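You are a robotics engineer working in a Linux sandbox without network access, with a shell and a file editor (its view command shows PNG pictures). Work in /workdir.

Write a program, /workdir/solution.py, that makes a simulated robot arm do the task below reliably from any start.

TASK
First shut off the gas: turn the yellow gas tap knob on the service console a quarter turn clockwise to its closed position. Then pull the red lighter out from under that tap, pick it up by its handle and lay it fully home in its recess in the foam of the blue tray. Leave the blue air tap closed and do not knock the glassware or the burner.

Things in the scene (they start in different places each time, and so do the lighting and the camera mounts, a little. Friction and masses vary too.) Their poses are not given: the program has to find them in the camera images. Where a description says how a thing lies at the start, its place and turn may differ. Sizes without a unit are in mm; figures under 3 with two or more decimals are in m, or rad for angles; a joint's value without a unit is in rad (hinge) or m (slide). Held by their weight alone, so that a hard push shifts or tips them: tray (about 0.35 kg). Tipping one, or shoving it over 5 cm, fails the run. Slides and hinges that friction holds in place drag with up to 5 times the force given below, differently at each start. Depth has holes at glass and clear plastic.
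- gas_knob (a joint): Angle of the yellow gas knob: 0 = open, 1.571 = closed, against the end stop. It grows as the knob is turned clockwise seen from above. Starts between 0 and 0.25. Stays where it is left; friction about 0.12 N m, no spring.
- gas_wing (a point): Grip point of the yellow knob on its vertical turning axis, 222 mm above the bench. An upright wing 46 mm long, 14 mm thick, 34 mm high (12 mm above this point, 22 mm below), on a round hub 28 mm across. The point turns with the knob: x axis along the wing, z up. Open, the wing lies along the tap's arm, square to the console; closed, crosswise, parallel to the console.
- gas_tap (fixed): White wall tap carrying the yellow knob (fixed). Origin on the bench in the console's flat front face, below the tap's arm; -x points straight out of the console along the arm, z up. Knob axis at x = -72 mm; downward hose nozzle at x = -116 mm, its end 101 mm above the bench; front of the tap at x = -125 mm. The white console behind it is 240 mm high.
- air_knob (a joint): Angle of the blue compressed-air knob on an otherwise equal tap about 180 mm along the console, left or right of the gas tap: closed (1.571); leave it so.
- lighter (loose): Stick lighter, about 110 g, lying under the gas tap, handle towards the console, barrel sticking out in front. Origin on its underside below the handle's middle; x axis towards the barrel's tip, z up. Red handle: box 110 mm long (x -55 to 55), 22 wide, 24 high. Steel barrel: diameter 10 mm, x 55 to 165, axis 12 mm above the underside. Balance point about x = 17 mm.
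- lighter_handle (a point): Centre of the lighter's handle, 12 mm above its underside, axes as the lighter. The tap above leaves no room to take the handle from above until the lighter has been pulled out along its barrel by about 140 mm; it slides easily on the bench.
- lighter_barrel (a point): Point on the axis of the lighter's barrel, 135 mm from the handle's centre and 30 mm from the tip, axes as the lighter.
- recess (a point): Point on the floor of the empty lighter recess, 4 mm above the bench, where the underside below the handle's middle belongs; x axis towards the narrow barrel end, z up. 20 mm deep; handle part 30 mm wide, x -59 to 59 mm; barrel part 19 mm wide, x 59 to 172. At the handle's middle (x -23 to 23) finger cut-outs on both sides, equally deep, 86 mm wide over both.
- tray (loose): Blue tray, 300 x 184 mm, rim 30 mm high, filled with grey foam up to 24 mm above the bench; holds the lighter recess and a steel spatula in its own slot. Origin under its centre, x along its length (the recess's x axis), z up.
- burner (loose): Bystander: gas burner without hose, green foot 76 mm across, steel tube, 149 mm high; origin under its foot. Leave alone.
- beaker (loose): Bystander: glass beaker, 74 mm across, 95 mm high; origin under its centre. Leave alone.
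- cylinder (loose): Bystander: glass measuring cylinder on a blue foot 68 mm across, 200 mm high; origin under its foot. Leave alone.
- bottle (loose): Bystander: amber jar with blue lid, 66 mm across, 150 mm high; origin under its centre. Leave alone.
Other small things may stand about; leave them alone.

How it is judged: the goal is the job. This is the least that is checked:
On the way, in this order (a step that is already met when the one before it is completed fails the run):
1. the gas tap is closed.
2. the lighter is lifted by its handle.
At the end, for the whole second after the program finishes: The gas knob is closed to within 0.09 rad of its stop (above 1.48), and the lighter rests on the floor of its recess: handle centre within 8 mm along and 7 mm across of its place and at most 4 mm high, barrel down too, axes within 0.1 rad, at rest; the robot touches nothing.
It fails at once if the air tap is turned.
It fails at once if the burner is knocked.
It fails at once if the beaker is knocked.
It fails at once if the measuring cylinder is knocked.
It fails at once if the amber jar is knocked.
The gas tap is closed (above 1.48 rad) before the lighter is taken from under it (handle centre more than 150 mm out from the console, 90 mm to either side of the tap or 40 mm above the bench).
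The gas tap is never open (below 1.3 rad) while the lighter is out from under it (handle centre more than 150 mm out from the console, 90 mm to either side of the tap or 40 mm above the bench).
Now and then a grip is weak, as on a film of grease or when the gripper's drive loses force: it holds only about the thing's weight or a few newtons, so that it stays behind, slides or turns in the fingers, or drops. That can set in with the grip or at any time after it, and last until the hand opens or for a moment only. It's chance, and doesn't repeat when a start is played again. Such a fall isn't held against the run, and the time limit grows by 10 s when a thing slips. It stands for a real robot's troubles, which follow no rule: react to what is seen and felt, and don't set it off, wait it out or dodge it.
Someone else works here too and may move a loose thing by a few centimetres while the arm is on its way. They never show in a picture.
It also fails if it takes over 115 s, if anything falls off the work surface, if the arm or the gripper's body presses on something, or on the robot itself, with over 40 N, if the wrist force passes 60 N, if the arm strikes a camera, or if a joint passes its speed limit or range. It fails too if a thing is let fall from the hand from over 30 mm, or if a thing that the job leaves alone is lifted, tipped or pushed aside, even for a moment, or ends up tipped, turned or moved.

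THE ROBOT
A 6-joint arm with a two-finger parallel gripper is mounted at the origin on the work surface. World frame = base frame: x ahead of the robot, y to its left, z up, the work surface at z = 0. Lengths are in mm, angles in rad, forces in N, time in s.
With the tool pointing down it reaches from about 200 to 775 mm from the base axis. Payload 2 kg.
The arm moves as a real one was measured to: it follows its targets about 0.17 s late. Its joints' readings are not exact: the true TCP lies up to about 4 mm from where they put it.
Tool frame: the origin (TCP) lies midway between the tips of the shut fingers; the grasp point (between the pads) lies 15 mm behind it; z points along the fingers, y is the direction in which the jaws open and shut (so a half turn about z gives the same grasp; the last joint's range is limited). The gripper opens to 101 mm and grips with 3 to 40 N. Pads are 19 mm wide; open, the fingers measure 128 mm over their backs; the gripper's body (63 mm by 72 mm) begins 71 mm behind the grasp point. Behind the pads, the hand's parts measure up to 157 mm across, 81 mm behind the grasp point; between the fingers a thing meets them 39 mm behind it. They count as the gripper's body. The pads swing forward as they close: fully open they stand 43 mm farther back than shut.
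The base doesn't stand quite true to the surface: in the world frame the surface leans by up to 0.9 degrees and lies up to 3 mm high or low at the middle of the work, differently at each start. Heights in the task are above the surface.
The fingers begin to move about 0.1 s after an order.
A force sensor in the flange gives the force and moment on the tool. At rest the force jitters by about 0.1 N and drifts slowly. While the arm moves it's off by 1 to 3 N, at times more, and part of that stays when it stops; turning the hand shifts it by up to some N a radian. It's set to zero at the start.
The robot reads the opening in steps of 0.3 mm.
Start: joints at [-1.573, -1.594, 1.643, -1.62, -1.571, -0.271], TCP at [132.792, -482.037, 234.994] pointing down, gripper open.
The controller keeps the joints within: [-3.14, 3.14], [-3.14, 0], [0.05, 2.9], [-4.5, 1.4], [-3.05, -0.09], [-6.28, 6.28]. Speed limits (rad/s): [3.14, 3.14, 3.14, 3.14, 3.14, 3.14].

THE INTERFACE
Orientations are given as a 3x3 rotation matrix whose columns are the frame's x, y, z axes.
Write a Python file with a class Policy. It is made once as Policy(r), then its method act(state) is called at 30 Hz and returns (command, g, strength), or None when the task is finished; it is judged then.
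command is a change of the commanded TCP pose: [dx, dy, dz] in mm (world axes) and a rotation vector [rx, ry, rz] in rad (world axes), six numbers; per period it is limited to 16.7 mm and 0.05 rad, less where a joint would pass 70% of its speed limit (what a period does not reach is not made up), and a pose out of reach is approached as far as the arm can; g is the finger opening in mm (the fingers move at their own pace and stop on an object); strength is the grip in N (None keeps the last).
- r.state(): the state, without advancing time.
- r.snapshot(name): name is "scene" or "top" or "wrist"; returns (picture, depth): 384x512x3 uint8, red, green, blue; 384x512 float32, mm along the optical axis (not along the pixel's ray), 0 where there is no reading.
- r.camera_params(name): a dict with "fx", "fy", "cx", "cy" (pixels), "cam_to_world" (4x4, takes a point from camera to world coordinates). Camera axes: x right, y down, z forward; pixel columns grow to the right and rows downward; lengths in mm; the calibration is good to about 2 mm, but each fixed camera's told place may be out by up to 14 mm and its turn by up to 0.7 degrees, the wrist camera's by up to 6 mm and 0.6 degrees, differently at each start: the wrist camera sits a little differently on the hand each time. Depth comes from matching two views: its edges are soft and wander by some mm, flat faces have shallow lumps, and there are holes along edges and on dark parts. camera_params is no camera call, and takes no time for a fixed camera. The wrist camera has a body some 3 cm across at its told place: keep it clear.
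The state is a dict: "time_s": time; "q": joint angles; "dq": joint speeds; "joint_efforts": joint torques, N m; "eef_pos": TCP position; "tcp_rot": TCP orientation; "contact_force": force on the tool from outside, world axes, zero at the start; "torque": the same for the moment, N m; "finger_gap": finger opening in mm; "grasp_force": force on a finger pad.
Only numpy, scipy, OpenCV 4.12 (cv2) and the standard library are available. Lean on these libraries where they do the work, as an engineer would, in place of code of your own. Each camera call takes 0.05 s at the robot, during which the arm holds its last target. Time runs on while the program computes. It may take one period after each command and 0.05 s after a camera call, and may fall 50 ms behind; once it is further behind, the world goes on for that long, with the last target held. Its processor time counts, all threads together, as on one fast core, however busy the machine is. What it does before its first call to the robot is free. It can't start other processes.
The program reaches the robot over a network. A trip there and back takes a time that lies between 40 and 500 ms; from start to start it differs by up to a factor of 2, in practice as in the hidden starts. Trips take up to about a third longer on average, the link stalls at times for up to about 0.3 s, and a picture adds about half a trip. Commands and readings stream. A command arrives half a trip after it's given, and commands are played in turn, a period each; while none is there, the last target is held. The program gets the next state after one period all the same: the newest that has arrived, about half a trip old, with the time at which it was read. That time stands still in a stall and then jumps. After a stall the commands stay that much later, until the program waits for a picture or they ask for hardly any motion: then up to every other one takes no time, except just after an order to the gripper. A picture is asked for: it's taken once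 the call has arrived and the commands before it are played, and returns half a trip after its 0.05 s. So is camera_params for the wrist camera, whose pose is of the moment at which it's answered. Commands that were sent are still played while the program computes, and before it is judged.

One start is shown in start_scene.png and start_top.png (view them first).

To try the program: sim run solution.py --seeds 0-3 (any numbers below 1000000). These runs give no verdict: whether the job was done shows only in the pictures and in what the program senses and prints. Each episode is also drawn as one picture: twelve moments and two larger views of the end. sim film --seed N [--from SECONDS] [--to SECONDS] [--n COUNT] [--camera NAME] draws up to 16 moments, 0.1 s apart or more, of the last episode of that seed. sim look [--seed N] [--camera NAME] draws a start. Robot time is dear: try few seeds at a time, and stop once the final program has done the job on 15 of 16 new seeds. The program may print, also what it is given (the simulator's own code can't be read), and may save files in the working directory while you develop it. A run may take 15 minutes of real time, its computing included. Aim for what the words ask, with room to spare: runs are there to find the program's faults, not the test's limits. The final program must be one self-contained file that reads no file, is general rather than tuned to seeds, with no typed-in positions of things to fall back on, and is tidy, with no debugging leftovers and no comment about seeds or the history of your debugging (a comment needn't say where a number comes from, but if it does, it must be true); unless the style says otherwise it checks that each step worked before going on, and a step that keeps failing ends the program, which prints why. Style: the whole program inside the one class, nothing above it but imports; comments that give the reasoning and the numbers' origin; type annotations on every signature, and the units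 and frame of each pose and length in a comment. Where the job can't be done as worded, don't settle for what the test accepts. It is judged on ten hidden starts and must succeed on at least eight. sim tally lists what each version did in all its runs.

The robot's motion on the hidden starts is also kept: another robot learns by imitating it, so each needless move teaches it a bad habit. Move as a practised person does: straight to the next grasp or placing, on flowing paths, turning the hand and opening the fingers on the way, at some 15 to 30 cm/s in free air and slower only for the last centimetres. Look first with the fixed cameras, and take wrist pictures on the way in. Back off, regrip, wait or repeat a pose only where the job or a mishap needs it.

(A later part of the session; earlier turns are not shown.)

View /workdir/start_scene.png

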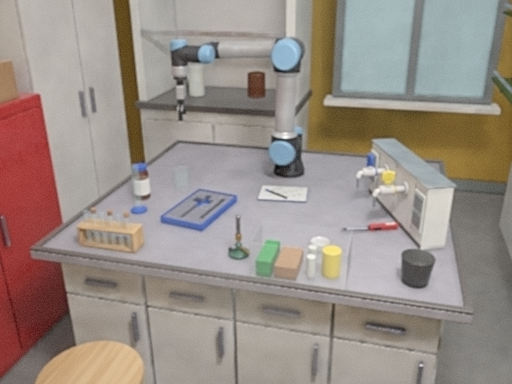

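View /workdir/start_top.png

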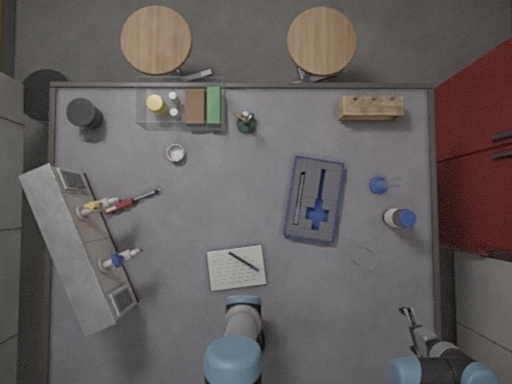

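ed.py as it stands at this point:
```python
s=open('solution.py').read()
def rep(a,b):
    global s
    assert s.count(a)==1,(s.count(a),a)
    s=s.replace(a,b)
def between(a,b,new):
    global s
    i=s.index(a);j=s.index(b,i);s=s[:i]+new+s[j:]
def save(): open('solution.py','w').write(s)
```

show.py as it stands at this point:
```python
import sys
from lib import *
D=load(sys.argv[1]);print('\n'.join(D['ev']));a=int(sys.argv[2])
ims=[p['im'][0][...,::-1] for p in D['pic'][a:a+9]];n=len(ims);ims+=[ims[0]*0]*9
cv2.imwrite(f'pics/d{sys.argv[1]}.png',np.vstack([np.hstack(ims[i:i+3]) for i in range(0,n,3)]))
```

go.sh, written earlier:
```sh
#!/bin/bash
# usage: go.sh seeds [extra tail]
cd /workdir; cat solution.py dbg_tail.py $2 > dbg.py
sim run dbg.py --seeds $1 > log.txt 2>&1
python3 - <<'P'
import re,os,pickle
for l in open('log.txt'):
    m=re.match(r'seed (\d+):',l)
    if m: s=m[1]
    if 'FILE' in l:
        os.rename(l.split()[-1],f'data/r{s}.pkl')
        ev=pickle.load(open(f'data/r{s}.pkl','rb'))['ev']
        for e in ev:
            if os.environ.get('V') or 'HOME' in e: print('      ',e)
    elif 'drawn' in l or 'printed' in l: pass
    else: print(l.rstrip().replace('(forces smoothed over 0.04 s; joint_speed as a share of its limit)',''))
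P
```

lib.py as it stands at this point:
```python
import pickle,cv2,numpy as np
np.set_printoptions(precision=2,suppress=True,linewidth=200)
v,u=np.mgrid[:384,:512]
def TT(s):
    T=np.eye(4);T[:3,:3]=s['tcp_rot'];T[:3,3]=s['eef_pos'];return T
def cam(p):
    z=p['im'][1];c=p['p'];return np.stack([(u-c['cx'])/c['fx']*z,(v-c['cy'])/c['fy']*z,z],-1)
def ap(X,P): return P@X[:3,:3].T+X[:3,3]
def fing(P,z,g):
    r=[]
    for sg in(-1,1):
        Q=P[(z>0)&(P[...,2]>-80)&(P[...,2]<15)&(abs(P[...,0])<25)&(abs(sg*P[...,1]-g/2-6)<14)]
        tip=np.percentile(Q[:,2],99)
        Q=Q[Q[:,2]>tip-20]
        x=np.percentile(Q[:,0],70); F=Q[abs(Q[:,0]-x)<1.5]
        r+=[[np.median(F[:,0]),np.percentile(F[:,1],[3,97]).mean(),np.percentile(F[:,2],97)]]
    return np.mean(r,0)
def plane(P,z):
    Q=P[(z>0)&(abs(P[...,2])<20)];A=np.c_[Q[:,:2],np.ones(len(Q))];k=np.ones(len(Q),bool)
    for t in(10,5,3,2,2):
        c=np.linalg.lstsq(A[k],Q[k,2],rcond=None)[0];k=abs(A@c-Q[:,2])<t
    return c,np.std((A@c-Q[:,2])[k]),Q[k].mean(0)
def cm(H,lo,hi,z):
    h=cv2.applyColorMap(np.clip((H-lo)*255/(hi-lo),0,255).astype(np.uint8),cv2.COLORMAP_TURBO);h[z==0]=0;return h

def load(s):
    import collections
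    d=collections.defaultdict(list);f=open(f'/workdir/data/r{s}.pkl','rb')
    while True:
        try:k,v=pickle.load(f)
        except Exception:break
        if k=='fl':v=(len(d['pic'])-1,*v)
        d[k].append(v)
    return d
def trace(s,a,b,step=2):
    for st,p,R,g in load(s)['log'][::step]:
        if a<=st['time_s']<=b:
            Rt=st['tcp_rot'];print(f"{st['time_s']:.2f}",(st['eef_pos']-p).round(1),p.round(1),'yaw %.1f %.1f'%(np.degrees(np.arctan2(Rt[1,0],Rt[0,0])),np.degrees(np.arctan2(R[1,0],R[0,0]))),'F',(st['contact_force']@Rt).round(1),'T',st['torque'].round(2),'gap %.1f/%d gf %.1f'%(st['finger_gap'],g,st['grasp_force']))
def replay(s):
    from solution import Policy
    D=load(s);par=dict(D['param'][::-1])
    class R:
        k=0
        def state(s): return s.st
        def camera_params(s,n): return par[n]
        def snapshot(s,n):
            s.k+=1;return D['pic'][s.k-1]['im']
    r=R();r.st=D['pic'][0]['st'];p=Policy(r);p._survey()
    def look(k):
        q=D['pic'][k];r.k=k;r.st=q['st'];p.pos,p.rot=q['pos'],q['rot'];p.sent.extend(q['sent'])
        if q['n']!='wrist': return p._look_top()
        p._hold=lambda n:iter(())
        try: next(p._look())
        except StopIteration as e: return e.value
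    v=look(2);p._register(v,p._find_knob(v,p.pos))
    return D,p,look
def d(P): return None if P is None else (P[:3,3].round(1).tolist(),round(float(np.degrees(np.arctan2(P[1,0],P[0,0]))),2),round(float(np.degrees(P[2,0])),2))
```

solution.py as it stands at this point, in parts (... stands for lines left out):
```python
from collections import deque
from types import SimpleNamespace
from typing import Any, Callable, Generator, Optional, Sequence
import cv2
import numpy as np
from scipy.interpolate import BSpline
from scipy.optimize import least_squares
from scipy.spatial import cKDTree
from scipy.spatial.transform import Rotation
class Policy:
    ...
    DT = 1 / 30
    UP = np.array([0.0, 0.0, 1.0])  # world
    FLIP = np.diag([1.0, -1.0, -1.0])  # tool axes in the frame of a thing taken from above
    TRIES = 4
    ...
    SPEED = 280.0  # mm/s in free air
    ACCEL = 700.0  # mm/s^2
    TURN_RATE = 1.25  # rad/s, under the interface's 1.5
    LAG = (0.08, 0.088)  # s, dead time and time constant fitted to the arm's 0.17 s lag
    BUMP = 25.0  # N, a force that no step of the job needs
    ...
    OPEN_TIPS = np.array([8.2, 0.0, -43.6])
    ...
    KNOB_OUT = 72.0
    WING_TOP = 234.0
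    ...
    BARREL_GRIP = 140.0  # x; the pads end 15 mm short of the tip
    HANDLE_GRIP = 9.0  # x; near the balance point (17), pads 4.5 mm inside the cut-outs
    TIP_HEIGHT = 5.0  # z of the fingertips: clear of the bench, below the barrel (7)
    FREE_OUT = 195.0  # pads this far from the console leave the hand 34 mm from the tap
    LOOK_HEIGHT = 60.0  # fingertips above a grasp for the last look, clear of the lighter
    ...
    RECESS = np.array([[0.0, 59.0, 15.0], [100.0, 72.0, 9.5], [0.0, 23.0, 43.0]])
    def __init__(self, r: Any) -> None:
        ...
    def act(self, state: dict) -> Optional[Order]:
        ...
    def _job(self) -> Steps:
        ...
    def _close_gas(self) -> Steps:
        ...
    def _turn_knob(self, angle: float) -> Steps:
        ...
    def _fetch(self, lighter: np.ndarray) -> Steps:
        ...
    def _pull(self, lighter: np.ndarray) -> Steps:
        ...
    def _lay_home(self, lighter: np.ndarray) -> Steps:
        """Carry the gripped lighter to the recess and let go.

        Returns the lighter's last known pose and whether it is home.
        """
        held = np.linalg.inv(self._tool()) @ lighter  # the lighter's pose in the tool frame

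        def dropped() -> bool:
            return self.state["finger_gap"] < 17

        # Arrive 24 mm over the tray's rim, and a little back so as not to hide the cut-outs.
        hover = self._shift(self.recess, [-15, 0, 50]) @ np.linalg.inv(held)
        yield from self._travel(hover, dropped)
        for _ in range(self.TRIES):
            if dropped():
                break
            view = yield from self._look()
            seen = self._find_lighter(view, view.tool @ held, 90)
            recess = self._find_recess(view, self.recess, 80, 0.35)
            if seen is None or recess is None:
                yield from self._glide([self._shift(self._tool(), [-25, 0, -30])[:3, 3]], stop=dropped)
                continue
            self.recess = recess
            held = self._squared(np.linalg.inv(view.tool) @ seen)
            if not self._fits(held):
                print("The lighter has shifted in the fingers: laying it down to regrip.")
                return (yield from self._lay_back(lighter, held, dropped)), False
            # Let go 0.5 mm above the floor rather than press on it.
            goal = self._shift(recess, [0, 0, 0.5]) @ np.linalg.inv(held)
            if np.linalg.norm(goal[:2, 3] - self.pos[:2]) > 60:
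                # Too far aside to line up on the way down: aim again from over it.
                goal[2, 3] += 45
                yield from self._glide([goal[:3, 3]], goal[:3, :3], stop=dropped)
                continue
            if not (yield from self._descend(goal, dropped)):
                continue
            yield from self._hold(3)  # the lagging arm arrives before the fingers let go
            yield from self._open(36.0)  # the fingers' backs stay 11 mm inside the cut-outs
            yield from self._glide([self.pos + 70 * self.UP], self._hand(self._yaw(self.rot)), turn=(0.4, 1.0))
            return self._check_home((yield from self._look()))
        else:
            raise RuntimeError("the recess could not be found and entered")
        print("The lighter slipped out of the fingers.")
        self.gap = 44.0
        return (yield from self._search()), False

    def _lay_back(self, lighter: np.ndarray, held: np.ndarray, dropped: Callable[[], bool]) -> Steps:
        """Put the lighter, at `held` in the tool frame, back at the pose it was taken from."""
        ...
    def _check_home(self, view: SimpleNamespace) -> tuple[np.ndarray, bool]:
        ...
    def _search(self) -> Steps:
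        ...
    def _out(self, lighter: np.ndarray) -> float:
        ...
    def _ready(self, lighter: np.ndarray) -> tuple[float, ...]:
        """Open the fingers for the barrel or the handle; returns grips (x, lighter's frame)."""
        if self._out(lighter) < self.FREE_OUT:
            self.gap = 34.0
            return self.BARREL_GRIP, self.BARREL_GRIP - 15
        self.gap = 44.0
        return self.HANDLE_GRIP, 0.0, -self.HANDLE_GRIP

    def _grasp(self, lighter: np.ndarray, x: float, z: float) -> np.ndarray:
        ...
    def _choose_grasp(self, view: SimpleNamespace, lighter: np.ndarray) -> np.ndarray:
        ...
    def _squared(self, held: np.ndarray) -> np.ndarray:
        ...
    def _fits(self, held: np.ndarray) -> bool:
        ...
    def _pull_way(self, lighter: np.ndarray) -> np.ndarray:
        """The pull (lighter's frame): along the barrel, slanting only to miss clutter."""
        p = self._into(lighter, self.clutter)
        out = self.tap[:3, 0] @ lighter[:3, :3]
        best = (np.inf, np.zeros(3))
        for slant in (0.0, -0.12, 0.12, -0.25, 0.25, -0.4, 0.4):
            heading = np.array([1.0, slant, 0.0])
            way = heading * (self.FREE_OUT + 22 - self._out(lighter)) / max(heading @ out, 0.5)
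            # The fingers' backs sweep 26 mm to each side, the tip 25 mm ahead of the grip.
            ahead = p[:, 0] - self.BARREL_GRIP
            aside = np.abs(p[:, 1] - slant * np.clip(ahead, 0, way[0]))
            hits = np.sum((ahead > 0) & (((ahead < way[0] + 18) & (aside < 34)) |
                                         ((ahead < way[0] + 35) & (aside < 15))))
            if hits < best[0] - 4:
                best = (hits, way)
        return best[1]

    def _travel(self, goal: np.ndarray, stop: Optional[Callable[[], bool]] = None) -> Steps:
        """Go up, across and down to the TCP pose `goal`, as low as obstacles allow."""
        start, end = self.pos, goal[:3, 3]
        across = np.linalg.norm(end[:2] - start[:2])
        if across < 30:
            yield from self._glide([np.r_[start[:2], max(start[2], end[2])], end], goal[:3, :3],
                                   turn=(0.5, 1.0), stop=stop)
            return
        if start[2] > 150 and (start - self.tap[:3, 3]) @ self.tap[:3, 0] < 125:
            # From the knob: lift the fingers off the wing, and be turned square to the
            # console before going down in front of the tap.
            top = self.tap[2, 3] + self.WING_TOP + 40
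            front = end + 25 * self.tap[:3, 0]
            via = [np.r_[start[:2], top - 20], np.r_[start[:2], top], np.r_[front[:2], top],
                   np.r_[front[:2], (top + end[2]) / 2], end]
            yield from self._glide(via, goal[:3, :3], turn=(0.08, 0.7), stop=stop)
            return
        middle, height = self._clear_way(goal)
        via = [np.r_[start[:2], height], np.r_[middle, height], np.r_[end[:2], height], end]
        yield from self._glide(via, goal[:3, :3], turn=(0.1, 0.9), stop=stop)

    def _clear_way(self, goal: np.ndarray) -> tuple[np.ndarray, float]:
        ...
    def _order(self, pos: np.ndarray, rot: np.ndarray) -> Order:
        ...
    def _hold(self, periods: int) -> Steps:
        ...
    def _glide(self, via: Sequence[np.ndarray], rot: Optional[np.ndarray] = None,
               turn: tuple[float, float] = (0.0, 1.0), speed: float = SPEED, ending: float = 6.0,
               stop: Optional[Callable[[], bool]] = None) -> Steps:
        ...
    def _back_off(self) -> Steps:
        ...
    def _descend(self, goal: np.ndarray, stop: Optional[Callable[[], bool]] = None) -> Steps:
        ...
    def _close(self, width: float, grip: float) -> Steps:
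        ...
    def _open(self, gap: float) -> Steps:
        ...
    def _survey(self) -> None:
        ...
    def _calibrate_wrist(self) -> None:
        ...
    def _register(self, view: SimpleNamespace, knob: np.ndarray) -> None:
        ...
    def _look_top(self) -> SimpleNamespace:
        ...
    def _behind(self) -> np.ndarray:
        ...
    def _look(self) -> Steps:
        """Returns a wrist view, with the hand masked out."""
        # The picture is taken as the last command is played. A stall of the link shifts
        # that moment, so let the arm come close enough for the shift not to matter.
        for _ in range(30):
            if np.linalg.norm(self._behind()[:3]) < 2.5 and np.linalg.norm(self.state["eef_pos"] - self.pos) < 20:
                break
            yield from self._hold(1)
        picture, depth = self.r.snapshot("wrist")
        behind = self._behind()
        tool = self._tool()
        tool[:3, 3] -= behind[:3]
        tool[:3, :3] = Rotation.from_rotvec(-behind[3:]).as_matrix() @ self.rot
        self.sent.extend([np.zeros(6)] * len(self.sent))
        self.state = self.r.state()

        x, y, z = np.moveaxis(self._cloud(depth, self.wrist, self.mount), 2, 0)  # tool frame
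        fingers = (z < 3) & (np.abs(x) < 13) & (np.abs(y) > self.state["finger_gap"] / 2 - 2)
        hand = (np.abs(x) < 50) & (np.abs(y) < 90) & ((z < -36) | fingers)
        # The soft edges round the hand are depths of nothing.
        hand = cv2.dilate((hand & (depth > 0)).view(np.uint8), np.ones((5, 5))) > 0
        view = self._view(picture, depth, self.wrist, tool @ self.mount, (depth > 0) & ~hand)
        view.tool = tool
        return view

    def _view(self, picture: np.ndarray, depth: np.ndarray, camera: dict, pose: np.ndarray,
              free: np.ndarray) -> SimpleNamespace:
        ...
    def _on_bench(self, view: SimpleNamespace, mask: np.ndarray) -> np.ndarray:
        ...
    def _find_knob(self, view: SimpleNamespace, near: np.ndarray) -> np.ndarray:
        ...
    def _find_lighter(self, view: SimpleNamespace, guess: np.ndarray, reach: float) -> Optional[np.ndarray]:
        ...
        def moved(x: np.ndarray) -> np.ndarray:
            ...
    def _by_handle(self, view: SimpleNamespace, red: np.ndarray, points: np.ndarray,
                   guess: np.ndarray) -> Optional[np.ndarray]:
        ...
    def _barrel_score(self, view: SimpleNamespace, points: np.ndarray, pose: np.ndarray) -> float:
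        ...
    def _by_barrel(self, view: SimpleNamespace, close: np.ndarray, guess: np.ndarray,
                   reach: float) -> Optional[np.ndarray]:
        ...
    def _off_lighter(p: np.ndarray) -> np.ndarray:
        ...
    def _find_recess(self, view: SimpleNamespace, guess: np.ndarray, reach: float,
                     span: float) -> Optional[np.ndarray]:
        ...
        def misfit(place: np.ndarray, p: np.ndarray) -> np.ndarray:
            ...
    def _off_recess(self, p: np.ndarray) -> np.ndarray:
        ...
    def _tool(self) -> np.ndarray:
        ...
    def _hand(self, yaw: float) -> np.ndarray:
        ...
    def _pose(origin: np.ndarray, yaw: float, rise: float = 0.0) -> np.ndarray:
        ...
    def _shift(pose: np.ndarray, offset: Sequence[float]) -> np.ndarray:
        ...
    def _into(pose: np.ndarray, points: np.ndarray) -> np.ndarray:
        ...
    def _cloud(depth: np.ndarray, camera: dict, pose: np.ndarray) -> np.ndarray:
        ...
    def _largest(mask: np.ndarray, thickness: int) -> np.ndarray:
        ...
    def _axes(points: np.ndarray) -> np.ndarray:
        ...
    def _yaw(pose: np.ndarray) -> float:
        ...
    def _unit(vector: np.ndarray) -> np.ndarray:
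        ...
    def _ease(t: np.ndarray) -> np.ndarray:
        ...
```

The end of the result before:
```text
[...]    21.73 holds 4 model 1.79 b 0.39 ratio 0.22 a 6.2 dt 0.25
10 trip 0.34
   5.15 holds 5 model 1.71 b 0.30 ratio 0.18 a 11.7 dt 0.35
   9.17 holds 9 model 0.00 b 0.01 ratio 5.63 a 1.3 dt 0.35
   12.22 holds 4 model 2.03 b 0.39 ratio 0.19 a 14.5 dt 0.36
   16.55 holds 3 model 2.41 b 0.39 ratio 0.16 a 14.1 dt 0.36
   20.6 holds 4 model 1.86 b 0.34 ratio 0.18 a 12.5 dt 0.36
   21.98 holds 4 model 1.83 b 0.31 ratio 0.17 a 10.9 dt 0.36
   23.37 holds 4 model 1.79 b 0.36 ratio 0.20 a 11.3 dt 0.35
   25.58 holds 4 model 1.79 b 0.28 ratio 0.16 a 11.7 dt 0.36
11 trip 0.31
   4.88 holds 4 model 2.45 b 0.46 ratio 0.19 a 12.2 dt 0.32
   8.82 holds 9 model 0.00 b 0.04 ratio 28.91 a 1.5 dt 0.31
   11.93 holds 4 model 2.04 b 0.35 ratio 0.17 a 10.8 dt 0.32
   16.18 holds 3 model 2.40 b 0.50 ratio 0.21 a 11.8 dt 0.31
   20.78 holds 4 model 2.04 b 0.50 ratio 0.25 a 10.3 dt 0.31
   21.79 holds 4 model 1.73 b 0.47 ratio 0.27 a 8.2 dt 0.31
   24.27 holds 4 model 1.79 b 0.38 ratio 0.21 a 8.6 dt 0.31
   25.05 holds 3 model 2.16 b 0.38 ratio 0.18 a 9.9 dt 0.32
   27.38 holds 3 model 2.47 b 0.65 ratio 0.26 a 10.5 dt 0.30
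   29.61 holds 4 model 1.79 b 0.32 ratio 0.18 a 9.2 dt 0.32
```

```bash
cd /workdir; cat > p7.py <<'E'
from ed import *
between("        for _ in range(30):\n            if np.linalg.norm(self._behind()","        tool = self._tool()\n",'''        while np.linalg.norm((behind := self._behind())[:3]) > 2.5:
            yield from self._hold(1)
        for _ in range(30):  # commands that a stall has held up
            if np.linalg.norm(self.state["eef_pos"] - self.pos) < 15:
                break
            yield from self._hold(1)
        picture, depth = self.r.snapshot("wrist")
''')
save()
s=open('lib.py').read()
s=s.replace("p._hold=lambda n:iter(())","p._hold=lambda n:(p.sent.appendleft(np.zeros(6)),iter(()))[1]")
open('lib.py','w').write(s)
E
python3 p7.py; ./go.sh 12-23
```

```text
seed 12: ran (25.02 s, 0.11 s of it while the program computed)
  peaks : {'wrist_N': 9.93, 'joint_speed': 0.57}
       23.62 HOME True ([-0.5, 0.1, -0.1], -0.1, -0.1)
    Done at 23.6 s: gas closed, lighter home.
seed 13: ran (26.02 s, 0.05 s of it while the program computed)
  peaks : {'wrist_N': 10.14, 'joint_speed': 0.51}; upsets: ['tray was moved 32 mm at 20.4 s']
       24.60 HOME True ([-0.7, -0.7, -0.3], 0.3, 0.0)
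    Done at 24.6 s: gas closed, lighter home.
seed 14: ran (30.02 s, 0.06 s of it while the program computed)
  peaks : {'wrist_N': 7.32, 'joint_speed': 0.51}
       28.62 HOME True ([-0.5, 0.6, -0.2], 0.1, 0.0)
    The lighter slipped out of the fingers.
    Done at 28.6 s: gas closed, lighter home.
seed 15: ran (24.44 s, 0.13 s of it while the program computed)
  peaks : {'wrist_N': 9.12, 'joint_speed': 0.5}
       23.01 HOME True ([-0.9, 0.4, -0.1], -0.6, -0.1)
    Done at 23.0 s: gas closed, lighter home.
seed 16: ran (25.35 s, 0.06 s of it while the program computed)
  peaks : {'wrist_N': 7.26, 'joint_speed': 0.56}; upsets: ['tray was moved 20 mm at 19.6 s']
       23.94 HOME True ([-0.8, 1.2, -0.2], -0.8, -0.1)
    Done at 23.9 s: gas closed, lighter home.
seed 17: ran (24.63 s, 0.08 s of it while the program computed)
  peaks : {'wrist_N': 8.28, 'joint_speed': 0.52}
       23.23 HOME True ([-0.7, -0.7, -0.2], -0.4, -0.1)
    Done at 23.2 s: gas closed, lighter home.
seed 18: ran (23.77 s, 0.06 s of it while the program computed)
  peaks : {'wrist_N': 8.05, 'joint_speed': 0.55}; upsets: ['tray was moved 35 mm at 18.7 s']
       22.41 HOME True ([-1.2, -0.5, -0.2], -0.0, -0.0)
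    Done at 22.4 s: gas closed, lighter home.
seed 19: ran (23.42 s, 0.07 s of it while the program computed)
  peaks : {'wrist_N': 5.92, 'joint_speed': 0.57}
       22.05 HOME True ([-0.5, -0.8, -0.2], -0.3, -0.0)
    Done at 22.1 s: gas closed, lighter home.
seed 20: ran (25.6 s, 0.1 s of it while the program computed)
  peaks : {'wrist_N': 6.45, 'joint_speed': 0.55}; upsets: ['tray was moved 26 mm at 15.6 s']
       24.18 HOME True ([-0.9, 1.6, -0.2], -0.7, -0.0)
    Done at 24.2 s: gas closed, lighter home.
seed 21: ran (24.45 s, 0.12 s of it while the program computed)
  peaks : {'wrist_N': 5.77, 'joint_speed': 0.48}
       23.07 HOME True ([-0.7, -0.9, -0.1], 0.1, -0.1)
    Done at 23.1 s: gas closed, lighter home.
seed 22: ran (24.03 s, 0.07 s of it while the program computed)
  peaks : {'wrist_N': 6.59, 'joint_speed': 0.53}
       22.66 HOME True ([-0.8, -0.0, -0.1], -0.0, -0.0)
    Done at 22.7 s: gas closed, lighter home.
seed 23: ran (24.4 s, 0.08 s of it while the program computed)
  peaks : {'wrist_N': 9.07, 'joint_speed': 0.56}; upsets: ['tray was moved 27 mm at 14.6 s']
       22.99 HOME True ([-1.8, -0.6, -0.2], -0.5, 0.0)
    Done at 23.0 s: gas closed, lighter home.
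12 run
```

```bash
cd /workdir; python3 show.py 14 5; python3 -c "
from lib import *
trace(14,17.2,19.6,2)
import glob
for s in range(0,24):
    D=load(s);print(s,[e.split(' ',1)[1] for e in D['ev'] if ' way' in e or 'pull' in e], len(D['pic']))"; ls -t pics/film* | head -12
```

View /workdir/pics/d14.png

```text
0.00 recess ([568.9, -235.5, 7.7], -1.1, 0.4)
5.19 knob ([549.9, 246.7, 232.3], 97.7, 0.0) tap ([532.4, 331.3, 1.3], -78.7, -0.0)
5.96 close
6.59 closed True 12.9
9.32 knob ([549.4, 248.0, 231.7], -169.2, -0.0) tap ([537.0, 317.5, -1.7], -79.7, -0.0)
9.32 lighter ([554.6, 245.5, -3.9], -83.4, 0.9) tool ([-5.7, -2.7, 209.7], -88.6, -0.9)
12.47 lighter ([552.9, 248.9, -4.9], -83.0, 1.3) tool ([-144.1, 1.4, 62.9], -0.3, -0.4)
13.24 close
13.83 closed True 9.0
13.83 pull [138.   0.   0.]
15.11 way [0. 0.] 63
16.84 lighter ([569.7, 113.9, -2.6], -83.2, 0.8) tool ([-12.4, -0.3, 61.6], 0.1, 0.5)
17.61 close
18.21 closed True 21.4
18.21 way [0. 0.] 63
20.33 lighter ([569.2, 113.1, -3.9], -83.5, 0.8) tool ([-88.8, -32.9, 192.1], 14.2, -0.8)
20.33 way [0. 0.] 63
22.27 lighter ([569.0, 113.1, -2.1], -83.3, 0.8) tool ([-10.7, -0.0, 59.8], -0.2, -0.0)
23.03 close
23.63 closed True 21.4
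23.63 way [0. 0.] 63
26.32 lighter ([557.3, -245.9, 54.3], -1.8, 0.3) tool ([-9.9, -1.1, 5.7], 0.7, 0.1)
26.32 recess ([563.2, -249.1, 4.1], -1.4, 0.1)
28.62 lighter ([562.3, -249.1, 3.4], -1.6, 0.1) tool ([-10.9, -0.4, 75.1], 0.3, -0.1)
28.62 recess ([562.7, -249.7, 3.6], -1.7, 0.1)
28.62 HOME True ([-0.5, 0.6, -0.2], 0.1, 0.0)
17.24 [ 0.  -0.4 40.3] [570.7 105.   16.1] yaw -83.0 -83.2 F [-0.6  0.2 -0.1] T [0.01 0.   0.01] gap 44.1/44 gf 0.0
17.31 [ 0.1 -0.2 41. ] [570.7 105.   11.8] yaw -83.1 -83.2 F [-0.8  0.4  0. ] T [0.02 0.01 0.  ] gap 44.1/44 gf 0.0
17.38 [ 0.2 -0.1 38.3] [570.7 105.    8.5] yaw -83.1 -83.2 F [-0.8  0.4 -0.7] T [ 0.03 -0.01  0.01] gap 44.1/44 gf 0.0
17.44 [ 0.2 -0.1 33.2] [570.7 105.    6. ] yaw -83.1 -83.2 F [-1.2 -0.1  0.1] T [-0.   -0.01  0.01] gap 44.1/44 gf 0.0
17.51 [ 0.1 -0.  27.2] [570.7 105.    4. ] yaw -83.2 -83.2 F [-0.9 -0.2 -0.3] T [ 0.01 -0.02  0.02] gap 44.1/44 gf 0.0
17.57 [ 0.  -0.  21.7] [570.7 105.    2.5] yaw -83.2 -83.2 F [0.5 0.6 0.7] T [ 0.   -0.    0.01] gap 44.1/44 gf 0.0
17.63 [-0.  -0.  16.6] [570.7 105.    2.5] yaw -83.2 -83.2 F [0.2 0.7 0.5] T [ 0.01 -0.01  0.  ] gap 44.1/0 gf 0.0
17.71 [-0.   0.  11.3] [570.7 105.    2.5] yaw -83.2 -83.2 F [-1.1  0.6 -0.3] T [ 0.   -0.01  0.02] gap 44.1/0 gf 0.0
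17.77 [-0.   0.   7.6] [570.7 105.    2.5] yaw -83.2 -83.2 F [-1.4  0.2  0.6] T [ 0.   -0.    0.01] gap 44.1/0 gf 0.0
17.84 [-0.  -0.   4.7] [570.7 105.    2.5] yaw -83.2 -83.2 F [0.1 0.9 0.4] T [-0. -0.  0.] gap 44.1/0 gf 0.0
17.91 [-0.1  0.   2.5] [570.7 105.    2.5] yaw -83.2 -83.2 F [-0.5  1.  -0.4] T [-0.   -0.01  0.  ] gap 44.1/0 gf 0.0
17.98 [-0.1  0.   1.2] [570.7 105.    2.5] yaw -83.2 -83.2 F [-0.3  0.   0.1] T [ 0.   -0.03  0.01] gap 39.9/0 gf 0.0
18.04 [-0.1  0.   0.5] [570.7 105.    2.5] yaw -83.2 -83.2 F [-0.1 -0.1  0.4] T [ 0.   -0.01  0.  ] gap 31.5/0 gf 0.0
18.11 [-0.   0.   0.2] [570.7 105.    2.5] yaw -83.2 -83.2 F [ 0.1 -0.5  0.2] T [ 0.01 -0.02  0.  ] gap 23.0/0 gf 0.0
18.18 [0.2 0.  0.4] [570.7 105.    2.5] yaw -83.2 -83.2 F [-0.4  0.7 -4.6] T [0.02 0.25 0.  ] gap 21.4/0 gf 21.8
18.24 [ 0.2  0.1 -2.2] [570.7 104.9   5.1] yaw -83.2 -83.2 F [-0.   1.2 -4.5] T [ 0.02  0.38 -0.01] gap 21.4/0 gf 21.7
18.30 [ 0.2  0.4 -7.2] [570.7 104.6  10.1] yaw -83.2 -83.2 F [-0.1  1.5 -4.7] T [ 0.01  0.42 -0.01] gap 21.4/0 gf 21.8
18.38 [  0.1   1.7 -15.6] [570.7 103.3  18.2] yaw -83.2 -83.2 F [ 0.  -0.3 -0.3] T [ 0.02 -0.14  0.01] gap 21.9/0 gf 5.6
18.43 [  0.2   5.5 -26.4] [570.7  99.5  29. ] yaw -83.2 -83.2 F [-0.  -0.3 -0.2] T [ 0.01 -0.12  0.  ] gap 21.9/0 gf 4.6
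18.50 [  0.2  13.5 -38.1] [570.6  91.5  40.7] yaw -83.2 -83.2 F [-0.3 -0.5  0.6] T [ 0.   -0.08  0.01] gap 21.9/0 gf 4.4
18.57 [  0.2  25.9 -47.2] [570.5  79.   50.5] yaw -83.2 -82.3 F [-0.7 -0.5  1.4] T [ 0.01 -0.05  0.  ] gap 21.9/0 gf 4.3
18.64 [  0.2  42.5 -51.6] [570.3  62.4  57.6] yaw -83.2 -80.0 F [-1.3  0.3  1.4] T [ 0.03 -0.07  0.01] gap 21.9/0 gf 3.9
18.70 [  0.4  60.1 -51.4] [570.1  44.2  61.5] yaw -83.2 -76.3 F [ 0.1 -0.1  1.1] T [ 0.06 -0.06 -0.01] gap 21.9/0 gf 4.1
18.77 [  0.6  75.9 -44.8] [569.9  26.4  63.1] yaw -83.2 -71.6 F [-1.8 -0.1  2. ] T [ 0.11 -0.04  0.02] gap 21.6/0 gf 4.1
18.84 [  0.8  79.6 -36.3] [569.9  18.4  64.1] yaw -83.1 -69.3 F [-1.4 -0.4 -0.1] T [ 0.13 -0.    0.02] gap 14.6/44 gf 0.0
18.91 [  1.   71.9 -29.8] [569.9  18.4  67.6] yaw -82.8 -69.3 F [-1.2 -0.8  1.8] T [0.1  0.01 0.02] gap 1.4/44 gf 0.0
18.97 [  1.1  62.5 -28.5] [569.9  18.4  74.1] yaw -81.9 -69.3 F [-0.3  1.4  0.6] T [ 0.13 -0.    0.01] gap 0.0/44 gf 0.0
19.03 [  1.1  48.9 -30.9] [569.9  18.4  83.7] yaw -80.0 -69.3 F [0.  0.1 1.5] T [ 0.1 -0.   0. ] gap -0.0/44 gf 0.0
19.11 [  1.   31.1 -37.9] [569.9  18.4  96.1] yaw -76.6 -69.3 F [0.9 0.7 0.4] T [ 0.   -0.   -0.01] gap -0.0/44 gf 0.0
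19.18 [  0.7  16.5 -50.5] [569.9  18.4 111.6] yaw -73.4 -69.3 F [ 3.1  1.8 -0.1] T [-0.27 -0.    0.01] gap -0.0/44 gf 0.0
19.24 [  0.3   7.9 -65.8] [569.9  18.4 129.5] yaw -71.4 -69.3 F [ 1.9 -0.5  0.7] T [-0.19  0.02  0.  ] gap 7.0/44 gf 0.0
19.31 [  0.1   3.6 -78.4] [569.9  18.4 145.9] yaw -70.3 -69.3 F [0.1 1.  2. ] T [-0.09  0.02  0.01] gap 15.7/44 gf 0.0
19.38 [ -0.1   1.7 -85.8] [569.9  18.4 159.3] yaw -69.8 -69.3 F [0.6 0.8 2.3] T [-0.05  0.01  0.02] gap 24.2/44 gf 0.0
19.43 [ -0.1   0.8 -88.9] [569.9  18.4 169.8] yaw -69.5 -69.3 F [0.1 0.3 0.9] T [-0.02  0.02  0.01] gap 31.5/44 gf 0.0
19.51 [  0.    0.4 -83.8] [569.9  18.4 177.4] yaw -69.4 -69.3 F [-0.1  0.4  2.1] T [-0.01  0.02  0.  ] gap 41.0/44 gf 0.0
19.57 [  0.2   0.1 -74.8] [569.9  18.4 182.6] yaw -69.3 -69.3 F [-0.9  0.9  1.3] T [-0.01  0.    0.  ] gap 43.8/44 gf 0.0
0 ['pull [135.   0.   0.]', 'way [0. 0.] 71', 'way [0. 0.] 71', 'way [0. 0.] 71', 'way [0. 0.] 71'] 10
1 ['pull [140.   0.   0.]', 'way [0. 0.] 66', 'way [0. 0.] 66'] 8
2 ['pull [141.   0.   0.]', 'way [0. 0.] 68', 'way [0. 0.] 68'] 8
3 ['pull [137.   0.   0.]', 'way [0. 0.] 61', 'way [0. 0.] 61'] 8
4 ['pull [138.   0.   0.]', 'way [0. 0.] 66', 'way [0. 0.] 66'] 8
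5 ['pull [141.   0.   0.]', 'way [0. 0.] 68', 'pull [109.   0.   0.]', 'way [0. 0.] 68', 'way [0. 0.] 68', 'way [0. 0.] 68'] 13
6 ['pull [141.   0.   0.]', 'way [0. 0.] 70', 'pull [122.   0.   0.]', 'way [0. 0.] 70', 'way [0. 0.] 70', 'way [0. 0.] 70'] 13
7 ['pull [139.   0.   0.]', 'way [0. 0.] 69', 'way [0. 0.] 69'] 10
8 ['pull [132.   0.   0.]', 'way [0. 0.] 63', 'way [0. 0.] 63'] 8
9 ['pull [137.   0.   0.]', 'way [0. 0.] 61', 'way [0. 0.] 61'] 8
10 ['pull [140.   0.   0.]', 'way [0. 0.] 68', 'way [0. 0.] 68'] 10
11 ['pull [134.   0.   0.]', 'way [0. 0.] 60', 'way [0. 0.] 60'] 12
12 ['pull [132.   0.   0.]', 'way [0. 0.] 61', 'way [0. 0.] 61'] 8
13 ['pull [137.   0.   0.]', 'way [0. 0.] 68', 'way [0. 0.] 68'] 8
14 ['pull [138.   0.   0.]', 'way [0. 0.] 63', 'way [0. 0.] 63', 'way [0. 0.] 63', 'way [0. 0.] 63'] 10
15 ['pull [142.   0.   0.]', 'way [0. 0.] 67', 'way [0. 0.] 67'] 8
16 ['pull [137.  55.   0.]', 'way [0. 0.] 65', 'way [0. 0.] 67'] 8
17 ['pull [144.   0.   0.]', 'way [0. 0.] 70', 'way [0. 0.] 70'] 8
18 ['pull [141.   0.   0.]', 'way [0. 0.] 68', 'way [0. 0.] 68'] 8
19 ['pull [139.   0.   0.]', 'way [0. 0.] 68', 'way [0. 0.] 68'] 8
20 ['pull [132.   0.   0.]', 'way [0. 0.] 63', 'way [0. 0.] 66'] 8
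21 ['pull [135.   0.   0.]', 'way [0. 0.] 64', 'way [0. 0.] 64'] 8
22 ['pull [134.   0.   0.]', 'way [0. 0.] 62', 'way [0. 0.] 62'] 8
23 ['pull [135.   0.   0.]', 'way [0. 0.] 65', 'way [0. 0.] 65'] 8
pics/film_47_23.png
pics/film_47_22.png
pics/film_47_21.png
pics/film_47_20.png
pics/film_47_19.png
pics/film_47_18.png
pics/film_47_17.png
pics/film_47_16.png
pics/film_47_15.png
pics/film_47_14.png
pics/film_47_13.png
pics/film_47_12.png
```

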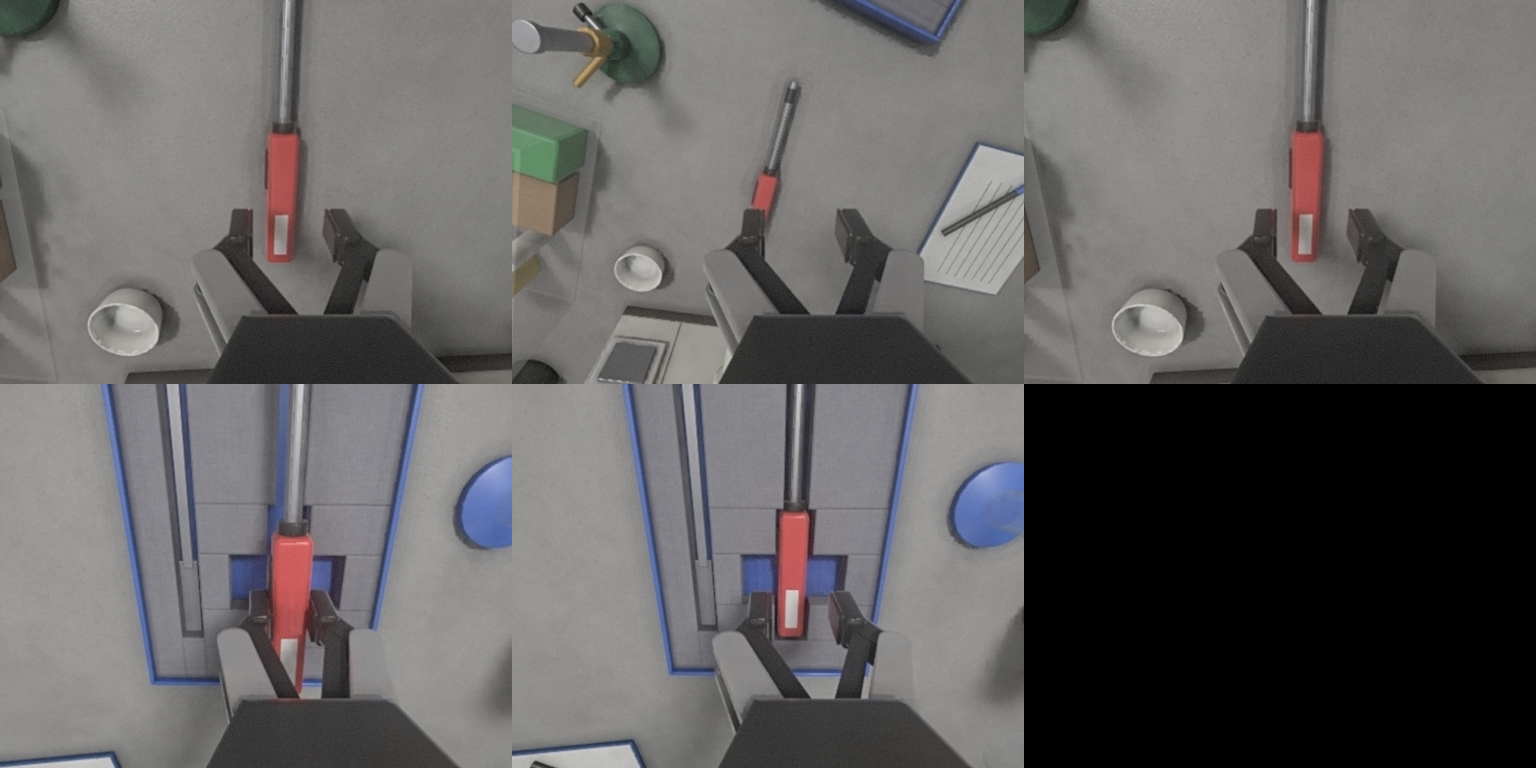

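```bash
cd /workdir; python3 show.py 16 2; OMP_NUM_THREADS=1 python3 - <<'E'
from lib import *
for sd in (16,20,0,10):
  D,p,look=replay(sd);v=look(3);L=p._find_lighter(v,D['fl'][0][1],90)
  low=v.xyz[v.free&(v.height>5)&(v.height<90)][::3];q=p._into(L,low);q=q[(abs(q[:,1])>18)|(q[:,0]>172)]
  q=q[(q[:,0]>140)&(q[:,0]<330)&(abs(q[:,1])<60)];print(sd,len(q),q[np.argsort(abs(q[:,1]))][:60:6].round().tolist())
E
```

View /workdir/pics/d16.png

View /workdir/pics/film_47_16.png

```text
0.00 recess ([370.5, -244.0, 10.2], 18.1, -0.4)
5.45 knob ([386.4, 398.5, 233.6], 60.5, 0.0) tap ([399.2, 458.8, -2.5], -106.2, -0.0)
6.18 close
6.78 closed True 12.9
9.24 knob ([386.4, 398.5, 233.5], 163.9, 0.0) tap ([405.5, 467.9, -0.4], -105.4, -0.0)
9.24 lighter ([379.0, 401.1, -1.2], -104.5, 0.5) tool ([7.8, 0.3, 208.3], -93.2, -0.5)
12.38 lighter ([375.0, 401.5, -2.7], -104.1, 0.7) tool ([-139.8, 3.9, 63.5], -0.4, -0.3)
13.15 close
13.75 closed True 9.0
13.75 pull [137.  55.   0.]
15.08 way [0. 0.] 65
16.82 lighter ([395.2, 257.0, -0.6], -104.0, 0.6) tool ([-13.0, 0.2, 60.8], -0.0, 0.1)
17.58 close
18.15 closed True 21.4
18.15 way [0. 0.] 67
21.45 lighter ([362.2, -237.5, 61.8], 17.9, -0.5) tool ([-9.8, -0.2, 5.7], 0.2, 0.1)
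21.45 recess ([395.8, -239.6, 6.0], 17.9, -0.9)
23.94 lighter ([394.6, -238.9, 6.1], 17.4, -1.0) tool ([-10.8, -1.0, 74.2], 0.5, 1.0)
23.94 recess ([395.8, -239.8, 6.2], 18.2, -0.9)
23.94 HOME True ([-0.8, 1.2, -0.2], -0.8, -0.1)
16 962 [[300.0, -0.0, 9.0], [303.0, -0.0, 9.0], [274.0, 1.0, 8.0], [294.0, -1.0, 8.0], [304.0, 1.0, 8.0], [279.0, -1.0, 8.0], [297.0, 1.0, 8.0], [321.0, -2.0, 10.0], [290.0, -2.0, 8.0], [280.0, -2.0, 7.0]]
20 0 []
0 280 [[328.0, -27.0, 8.0], [329.0, -29.0, 7.0], [314.0, -31.0, 9.0], [304.0, -32.0, 7.0], [310.0, -33.0, 9.0], [318.0, -34.0, 8.0], [303.0, -34.0, 8.0], [323.0, -35.0, 7.0], [287.0, -36.0, 6.0], [308.0, -36.0, 8.0]]
10 520 [[319.0, -31.0, 7.0], [302.0, -33.0, 6.0], [303.0, -34.0, 8.0], [306.0, -35.0, 9.0], [290.0, -36.0, 6.0], [295.0, -37.0, 8.0], [305.0, -37.0, 9.0], [291.0, -38.0, 10.0], [303.0, -39.0, 9.0], [311.0, -39.0, 9.0]]
```

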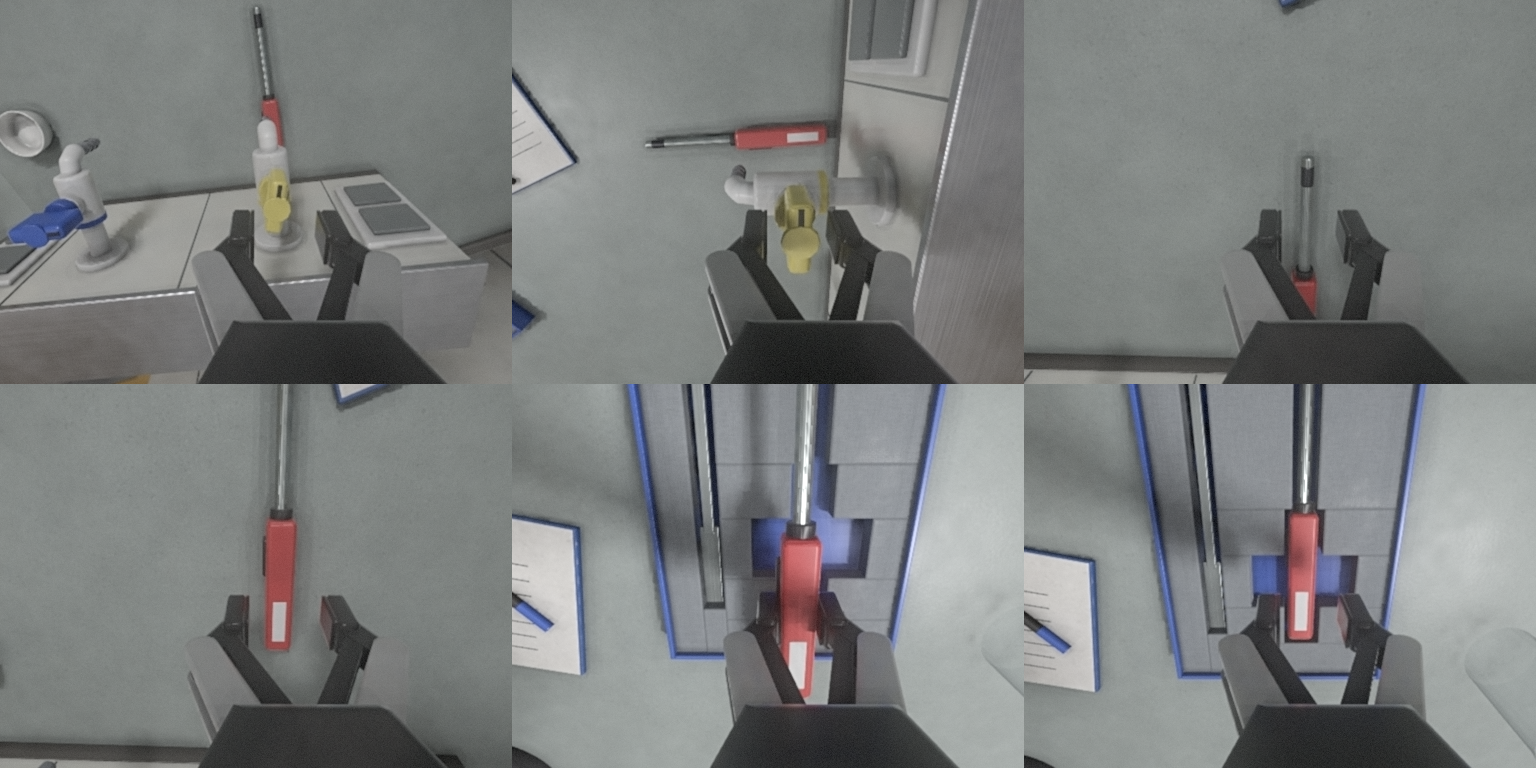

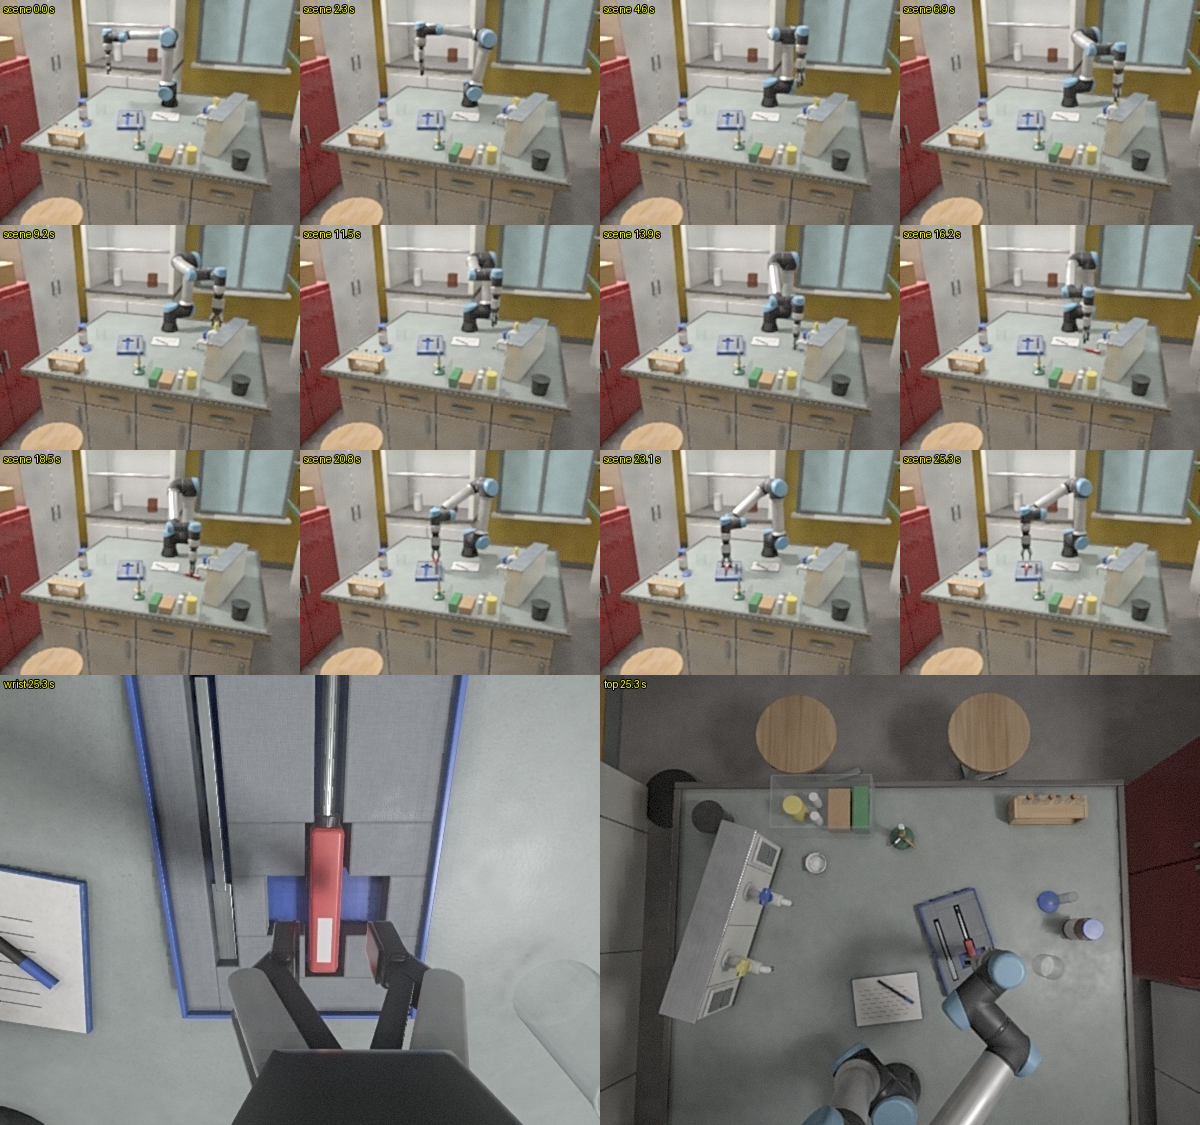

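```bash
cd /workdir; cat > p8.py <<'E'
from ed import *
rep("(0.0, -0.12, 0.12, -0.25, 0.25, -0.4, 0.4)","(0.0, -0.12, 0.12, -0.25, 0.25, -0.4, 0.4, -0.55, 0.55)")
rep('''        self.gap = 44.0
        return (yield from self._search()), False''','''        self.gap = 44.0
        # Lost at the outset, it lies about where it was taken from.
        if np.linalg.norm(self.pos[:2] - lighter[:2, 3]) > 150:
            lighter = yield from self._search()
        return lighter, False''')
rep('''        via = [np.r_[start[:2], height], np.r_[middle, height], np.r_[end[:2], height], end]''','''        via = [np.r_[middle, max(height, (start[2] + height) / 2)], np.r_[end[:2], height], end]
        if start[2] < height - 5:
            via.insert(0, np.r_[start[:2], height])''')
save()
E
python3 p8.py
cat > inj3.py <<'E'

_Dbg=Policy
class Policy(_Dbg):
    # fingers part briefly in mid-carry
    k=0;on=False
    def _lay_home(s,l):
        s.on=True;s.at=18+int(s.tap[0,3])%30
        return (yield from super()._lay_home(l))
    def act(s,st):
        c=super().act(st)
        if s.on and c is not None:
            s.k+=1
            if s.at<=s.k<s.at+7: return c[0],25.0,c[2]
        return c
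E
V=1 ./go.sh 12-15 inj3.py | grep -vE "knob|close|pull| way"
```

```text
seed 12: ran (30.52 s, 0.05 s of it while the program computed)
  peaks : {'wrist_N': 9.11, 'joint_speed': 0.57}
       0.00 recess ([496.0, -283.3, -1.8], 6.9, 0.8)
       9.27 lighter ([400.3, 376.9, -5.6], -84.7, 1.2) tool ([-6.0, -6.8, 208.7], -91.2, -1.2)
       12.40 lighter ([398.5, 380.2, -7.1], -84.7, 1.1) tool ([-144.0, 1.5, 63.4], 0.0, 0.1)
       16.77 lighter ([411.1, 250.0, -5.0], -84.9, 0.8) tool ([-12.3, -0.6, 61.2], 0.1, 0.3)
       21.59 lighter ([458.5, -42.6, -3.7], -20.1, 0.4) tool ([2.4, -178.7, 191.8], 26.5, -0.4)
       23.39 lighter ([459.2, -42.9, -4.1], -20.2, 0.7) tool ([-8.7, -1.0, 61.9], 0.2, -0.4)
       26.79 lighter ([478.2, -294.5, 50.6], 6.7, 0.9) tool ([-8.3, -0.1, 5.8], 0.2, -0.1)
       26.79 recess ([493.9, -295.6, 4.5], 6.6, -0.0)
       29.12 lighter ([492.7, -294.7, 2.4], 6.7, 0.3) tool ([-9.4, -1.0, 76.6], -0.1, -0.3)
       29.12 recess ([493.6, -295.5, 4.6], 6.6, -0.1)
       29.12 HOME True ([-0.8, 0.9, -2.2], 0.1, 0.4)
    The lighter slipped out of the fingers.
seed 13: ran (31.75 s, 0.05 s of it while the program computed)
  peaks : {'wrist_N': 13.01, 'joint_speed': 0.51}; upsets: ['tray was moved 32 mm at 26.4 s']
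       0.00 recess ([592.0, -278.3, 9.4], -10.0, 0.0)
       9.66 lighter ([362.6, 334.8, 1.0], -81.8, -0.2) tool ([7.6, -0.1, 209.3], -91.9, 0.2)
       12.88 lighter ([360.4, 334.9, -0.9], -81.4, 0.8) tool ([-140.9, 2.1, 63.9], -0.4, -1.0)
       17.32 lighter ([380.9, 200.0, 0.7], -81.7, 0.3) tool ([-11.8, -0.2, 61.8], 0.3, 0.5)
       21.44 lighter ([373.3, 99.2, -3.8], -80.3, 0.6) tool ([-177.0, -41.5, 192.0], 38.2, -0.6)
       23.67 lighter ([375.2, 99.7, -0.9], -80.3, 0.7) tool ([-9.8, -1.7, 58.7], -0.0, -0.1)
       27.78 lighter ([558.9, -286.6, 50.5], -10.2, 0.1) tool ([-10.5, 0.3, 6.8], 0.2, -0.0)
       27.78 recess ([557.7, -319.8, 2.6], -10.0, -0.6)
       30.33 lighter ([557.0, -320.1, -1.0], -10.2, -0.2) tool ([-11.2, 0.5, 79.0], 0.2, 0.2)
       30.33 recess ([558.0, -319.7, 1.0], -10.2, -0.7)
       30.33 HOME True ([-0.9, -0.6, -2.0], 0.0, 0.4)
    The lighter slipped out of the fingers.
seed 14: ran (29.73 s, 0.05 s of it while the program computed)
  peaks : {'wrist_N': 8.3, 'joint_speed': 0.51}
       0.00 recess ([568.9, -235.5, 7.7], -1.1, 0.4)
       9.32 lighter ([554.5, 245.5, -3.9], -83.3, 1.0) tool ([-5.5, -2.7, 209.7], -88.8, -1.0)
       12.47 lighter ([553.0, 249.0, -5.1], -83.0, 1.4) tool ([-144.1, 1.1, 63.1], -0.2, -0.4)
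       16.83 lighter ([569.6, 113.9, -2.6], -83.1, 0.8) tool ([-12.3, -0.1, 61.7], 0.1, 0.6)
       21.82 lighter ([558.8, -173.5, 22.9], -4.3, -2.5) tool ([-10.0, -75.3, 165.2], 3.2, 2.5)
       23.31 lighter ([559.3, -174.3, 23.4], -4.4, -2.3) tool ([-8.4, -0.3, 61.0], 0.1, -0.1)
       26.06 lighter ([558.7, -246.5, 54.2], -1.5, 0.4) tool ([-8.7, -0.6, 7.8], 0.4, 0.0)
       26.06 recess ([563.4, -250.0, 3.9], -1.6, 0.1)
       28.32 lighter ([562.7, -248.5, 3.4], -1.9, 0.0) tool ([-9.3, -1.5, 77.0], 0.3, -0.0)
       28.32 recess ([562.3, -250.1, 3.6], -1.5, 0.0)
       28.32 HOME True ([0.4, 1.6, -0.2], -0.4, -0.0)
    The lighter slipped out of the fingers.
seed 15: ran (29.61 s, 0.05 s of it while the program computed)
  peaks : {'wrist_N': 8.92, 'joint_speed': 0.5}
       0.00 recess ([589.3, -140.0, -0.0], -6.3, -0.3)
       9.24 lighter ([528.8, 368.2, 0.6], -95.1, 0.1) tool ([-15.5, 3.5, 208.7], -91.3, -0.1)
       12.31 lighter ([525.1, 372.6, 0.3], -95.0, -0.6) tool ([-144.5, 4.0, 62.4], -0.1, 0.6)
       16.62 lighter ([513.8, 232.5, -1.3], -95.1, -0.8) tool ([-12.8, -0.9, 61.8], 0.1, 0.3)
       20.76 lighter ([531.5, 101.4, 3.6], -66.3, 5.5) tool ([-71.0, -78.0, 184.5], 38.2, -5.5)
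       22.46 lighter ([535.3, 101.1, 3.3], -66.4, 5.6) tool ([-8.3, -3.5, 61.9], 0.2, -0.2)
       25.98 lighter ([574.6, -137.9, 44.2], -6.9, -6.3) tool ([-10.5, -0.9, 8.9], 0.6, 6.0)
       25.98 recess ([583.7, -145.8, -0.9], -7.2, -0.8)
       28.22 lighter ([581.9, -145.3, -1.2], -7.2, -1.0) tool ([-11.6, -0.4, 78.8], 0.1, 1.1)
       28.22 recess ([583.0, -145.4, -1.1], -6.9, -0.8)
       28.22 HOME True ([-1.1, -0.1, -0.1], -0.3, -0.1)
    The lighter slipped out of the fingers.
4 run
```

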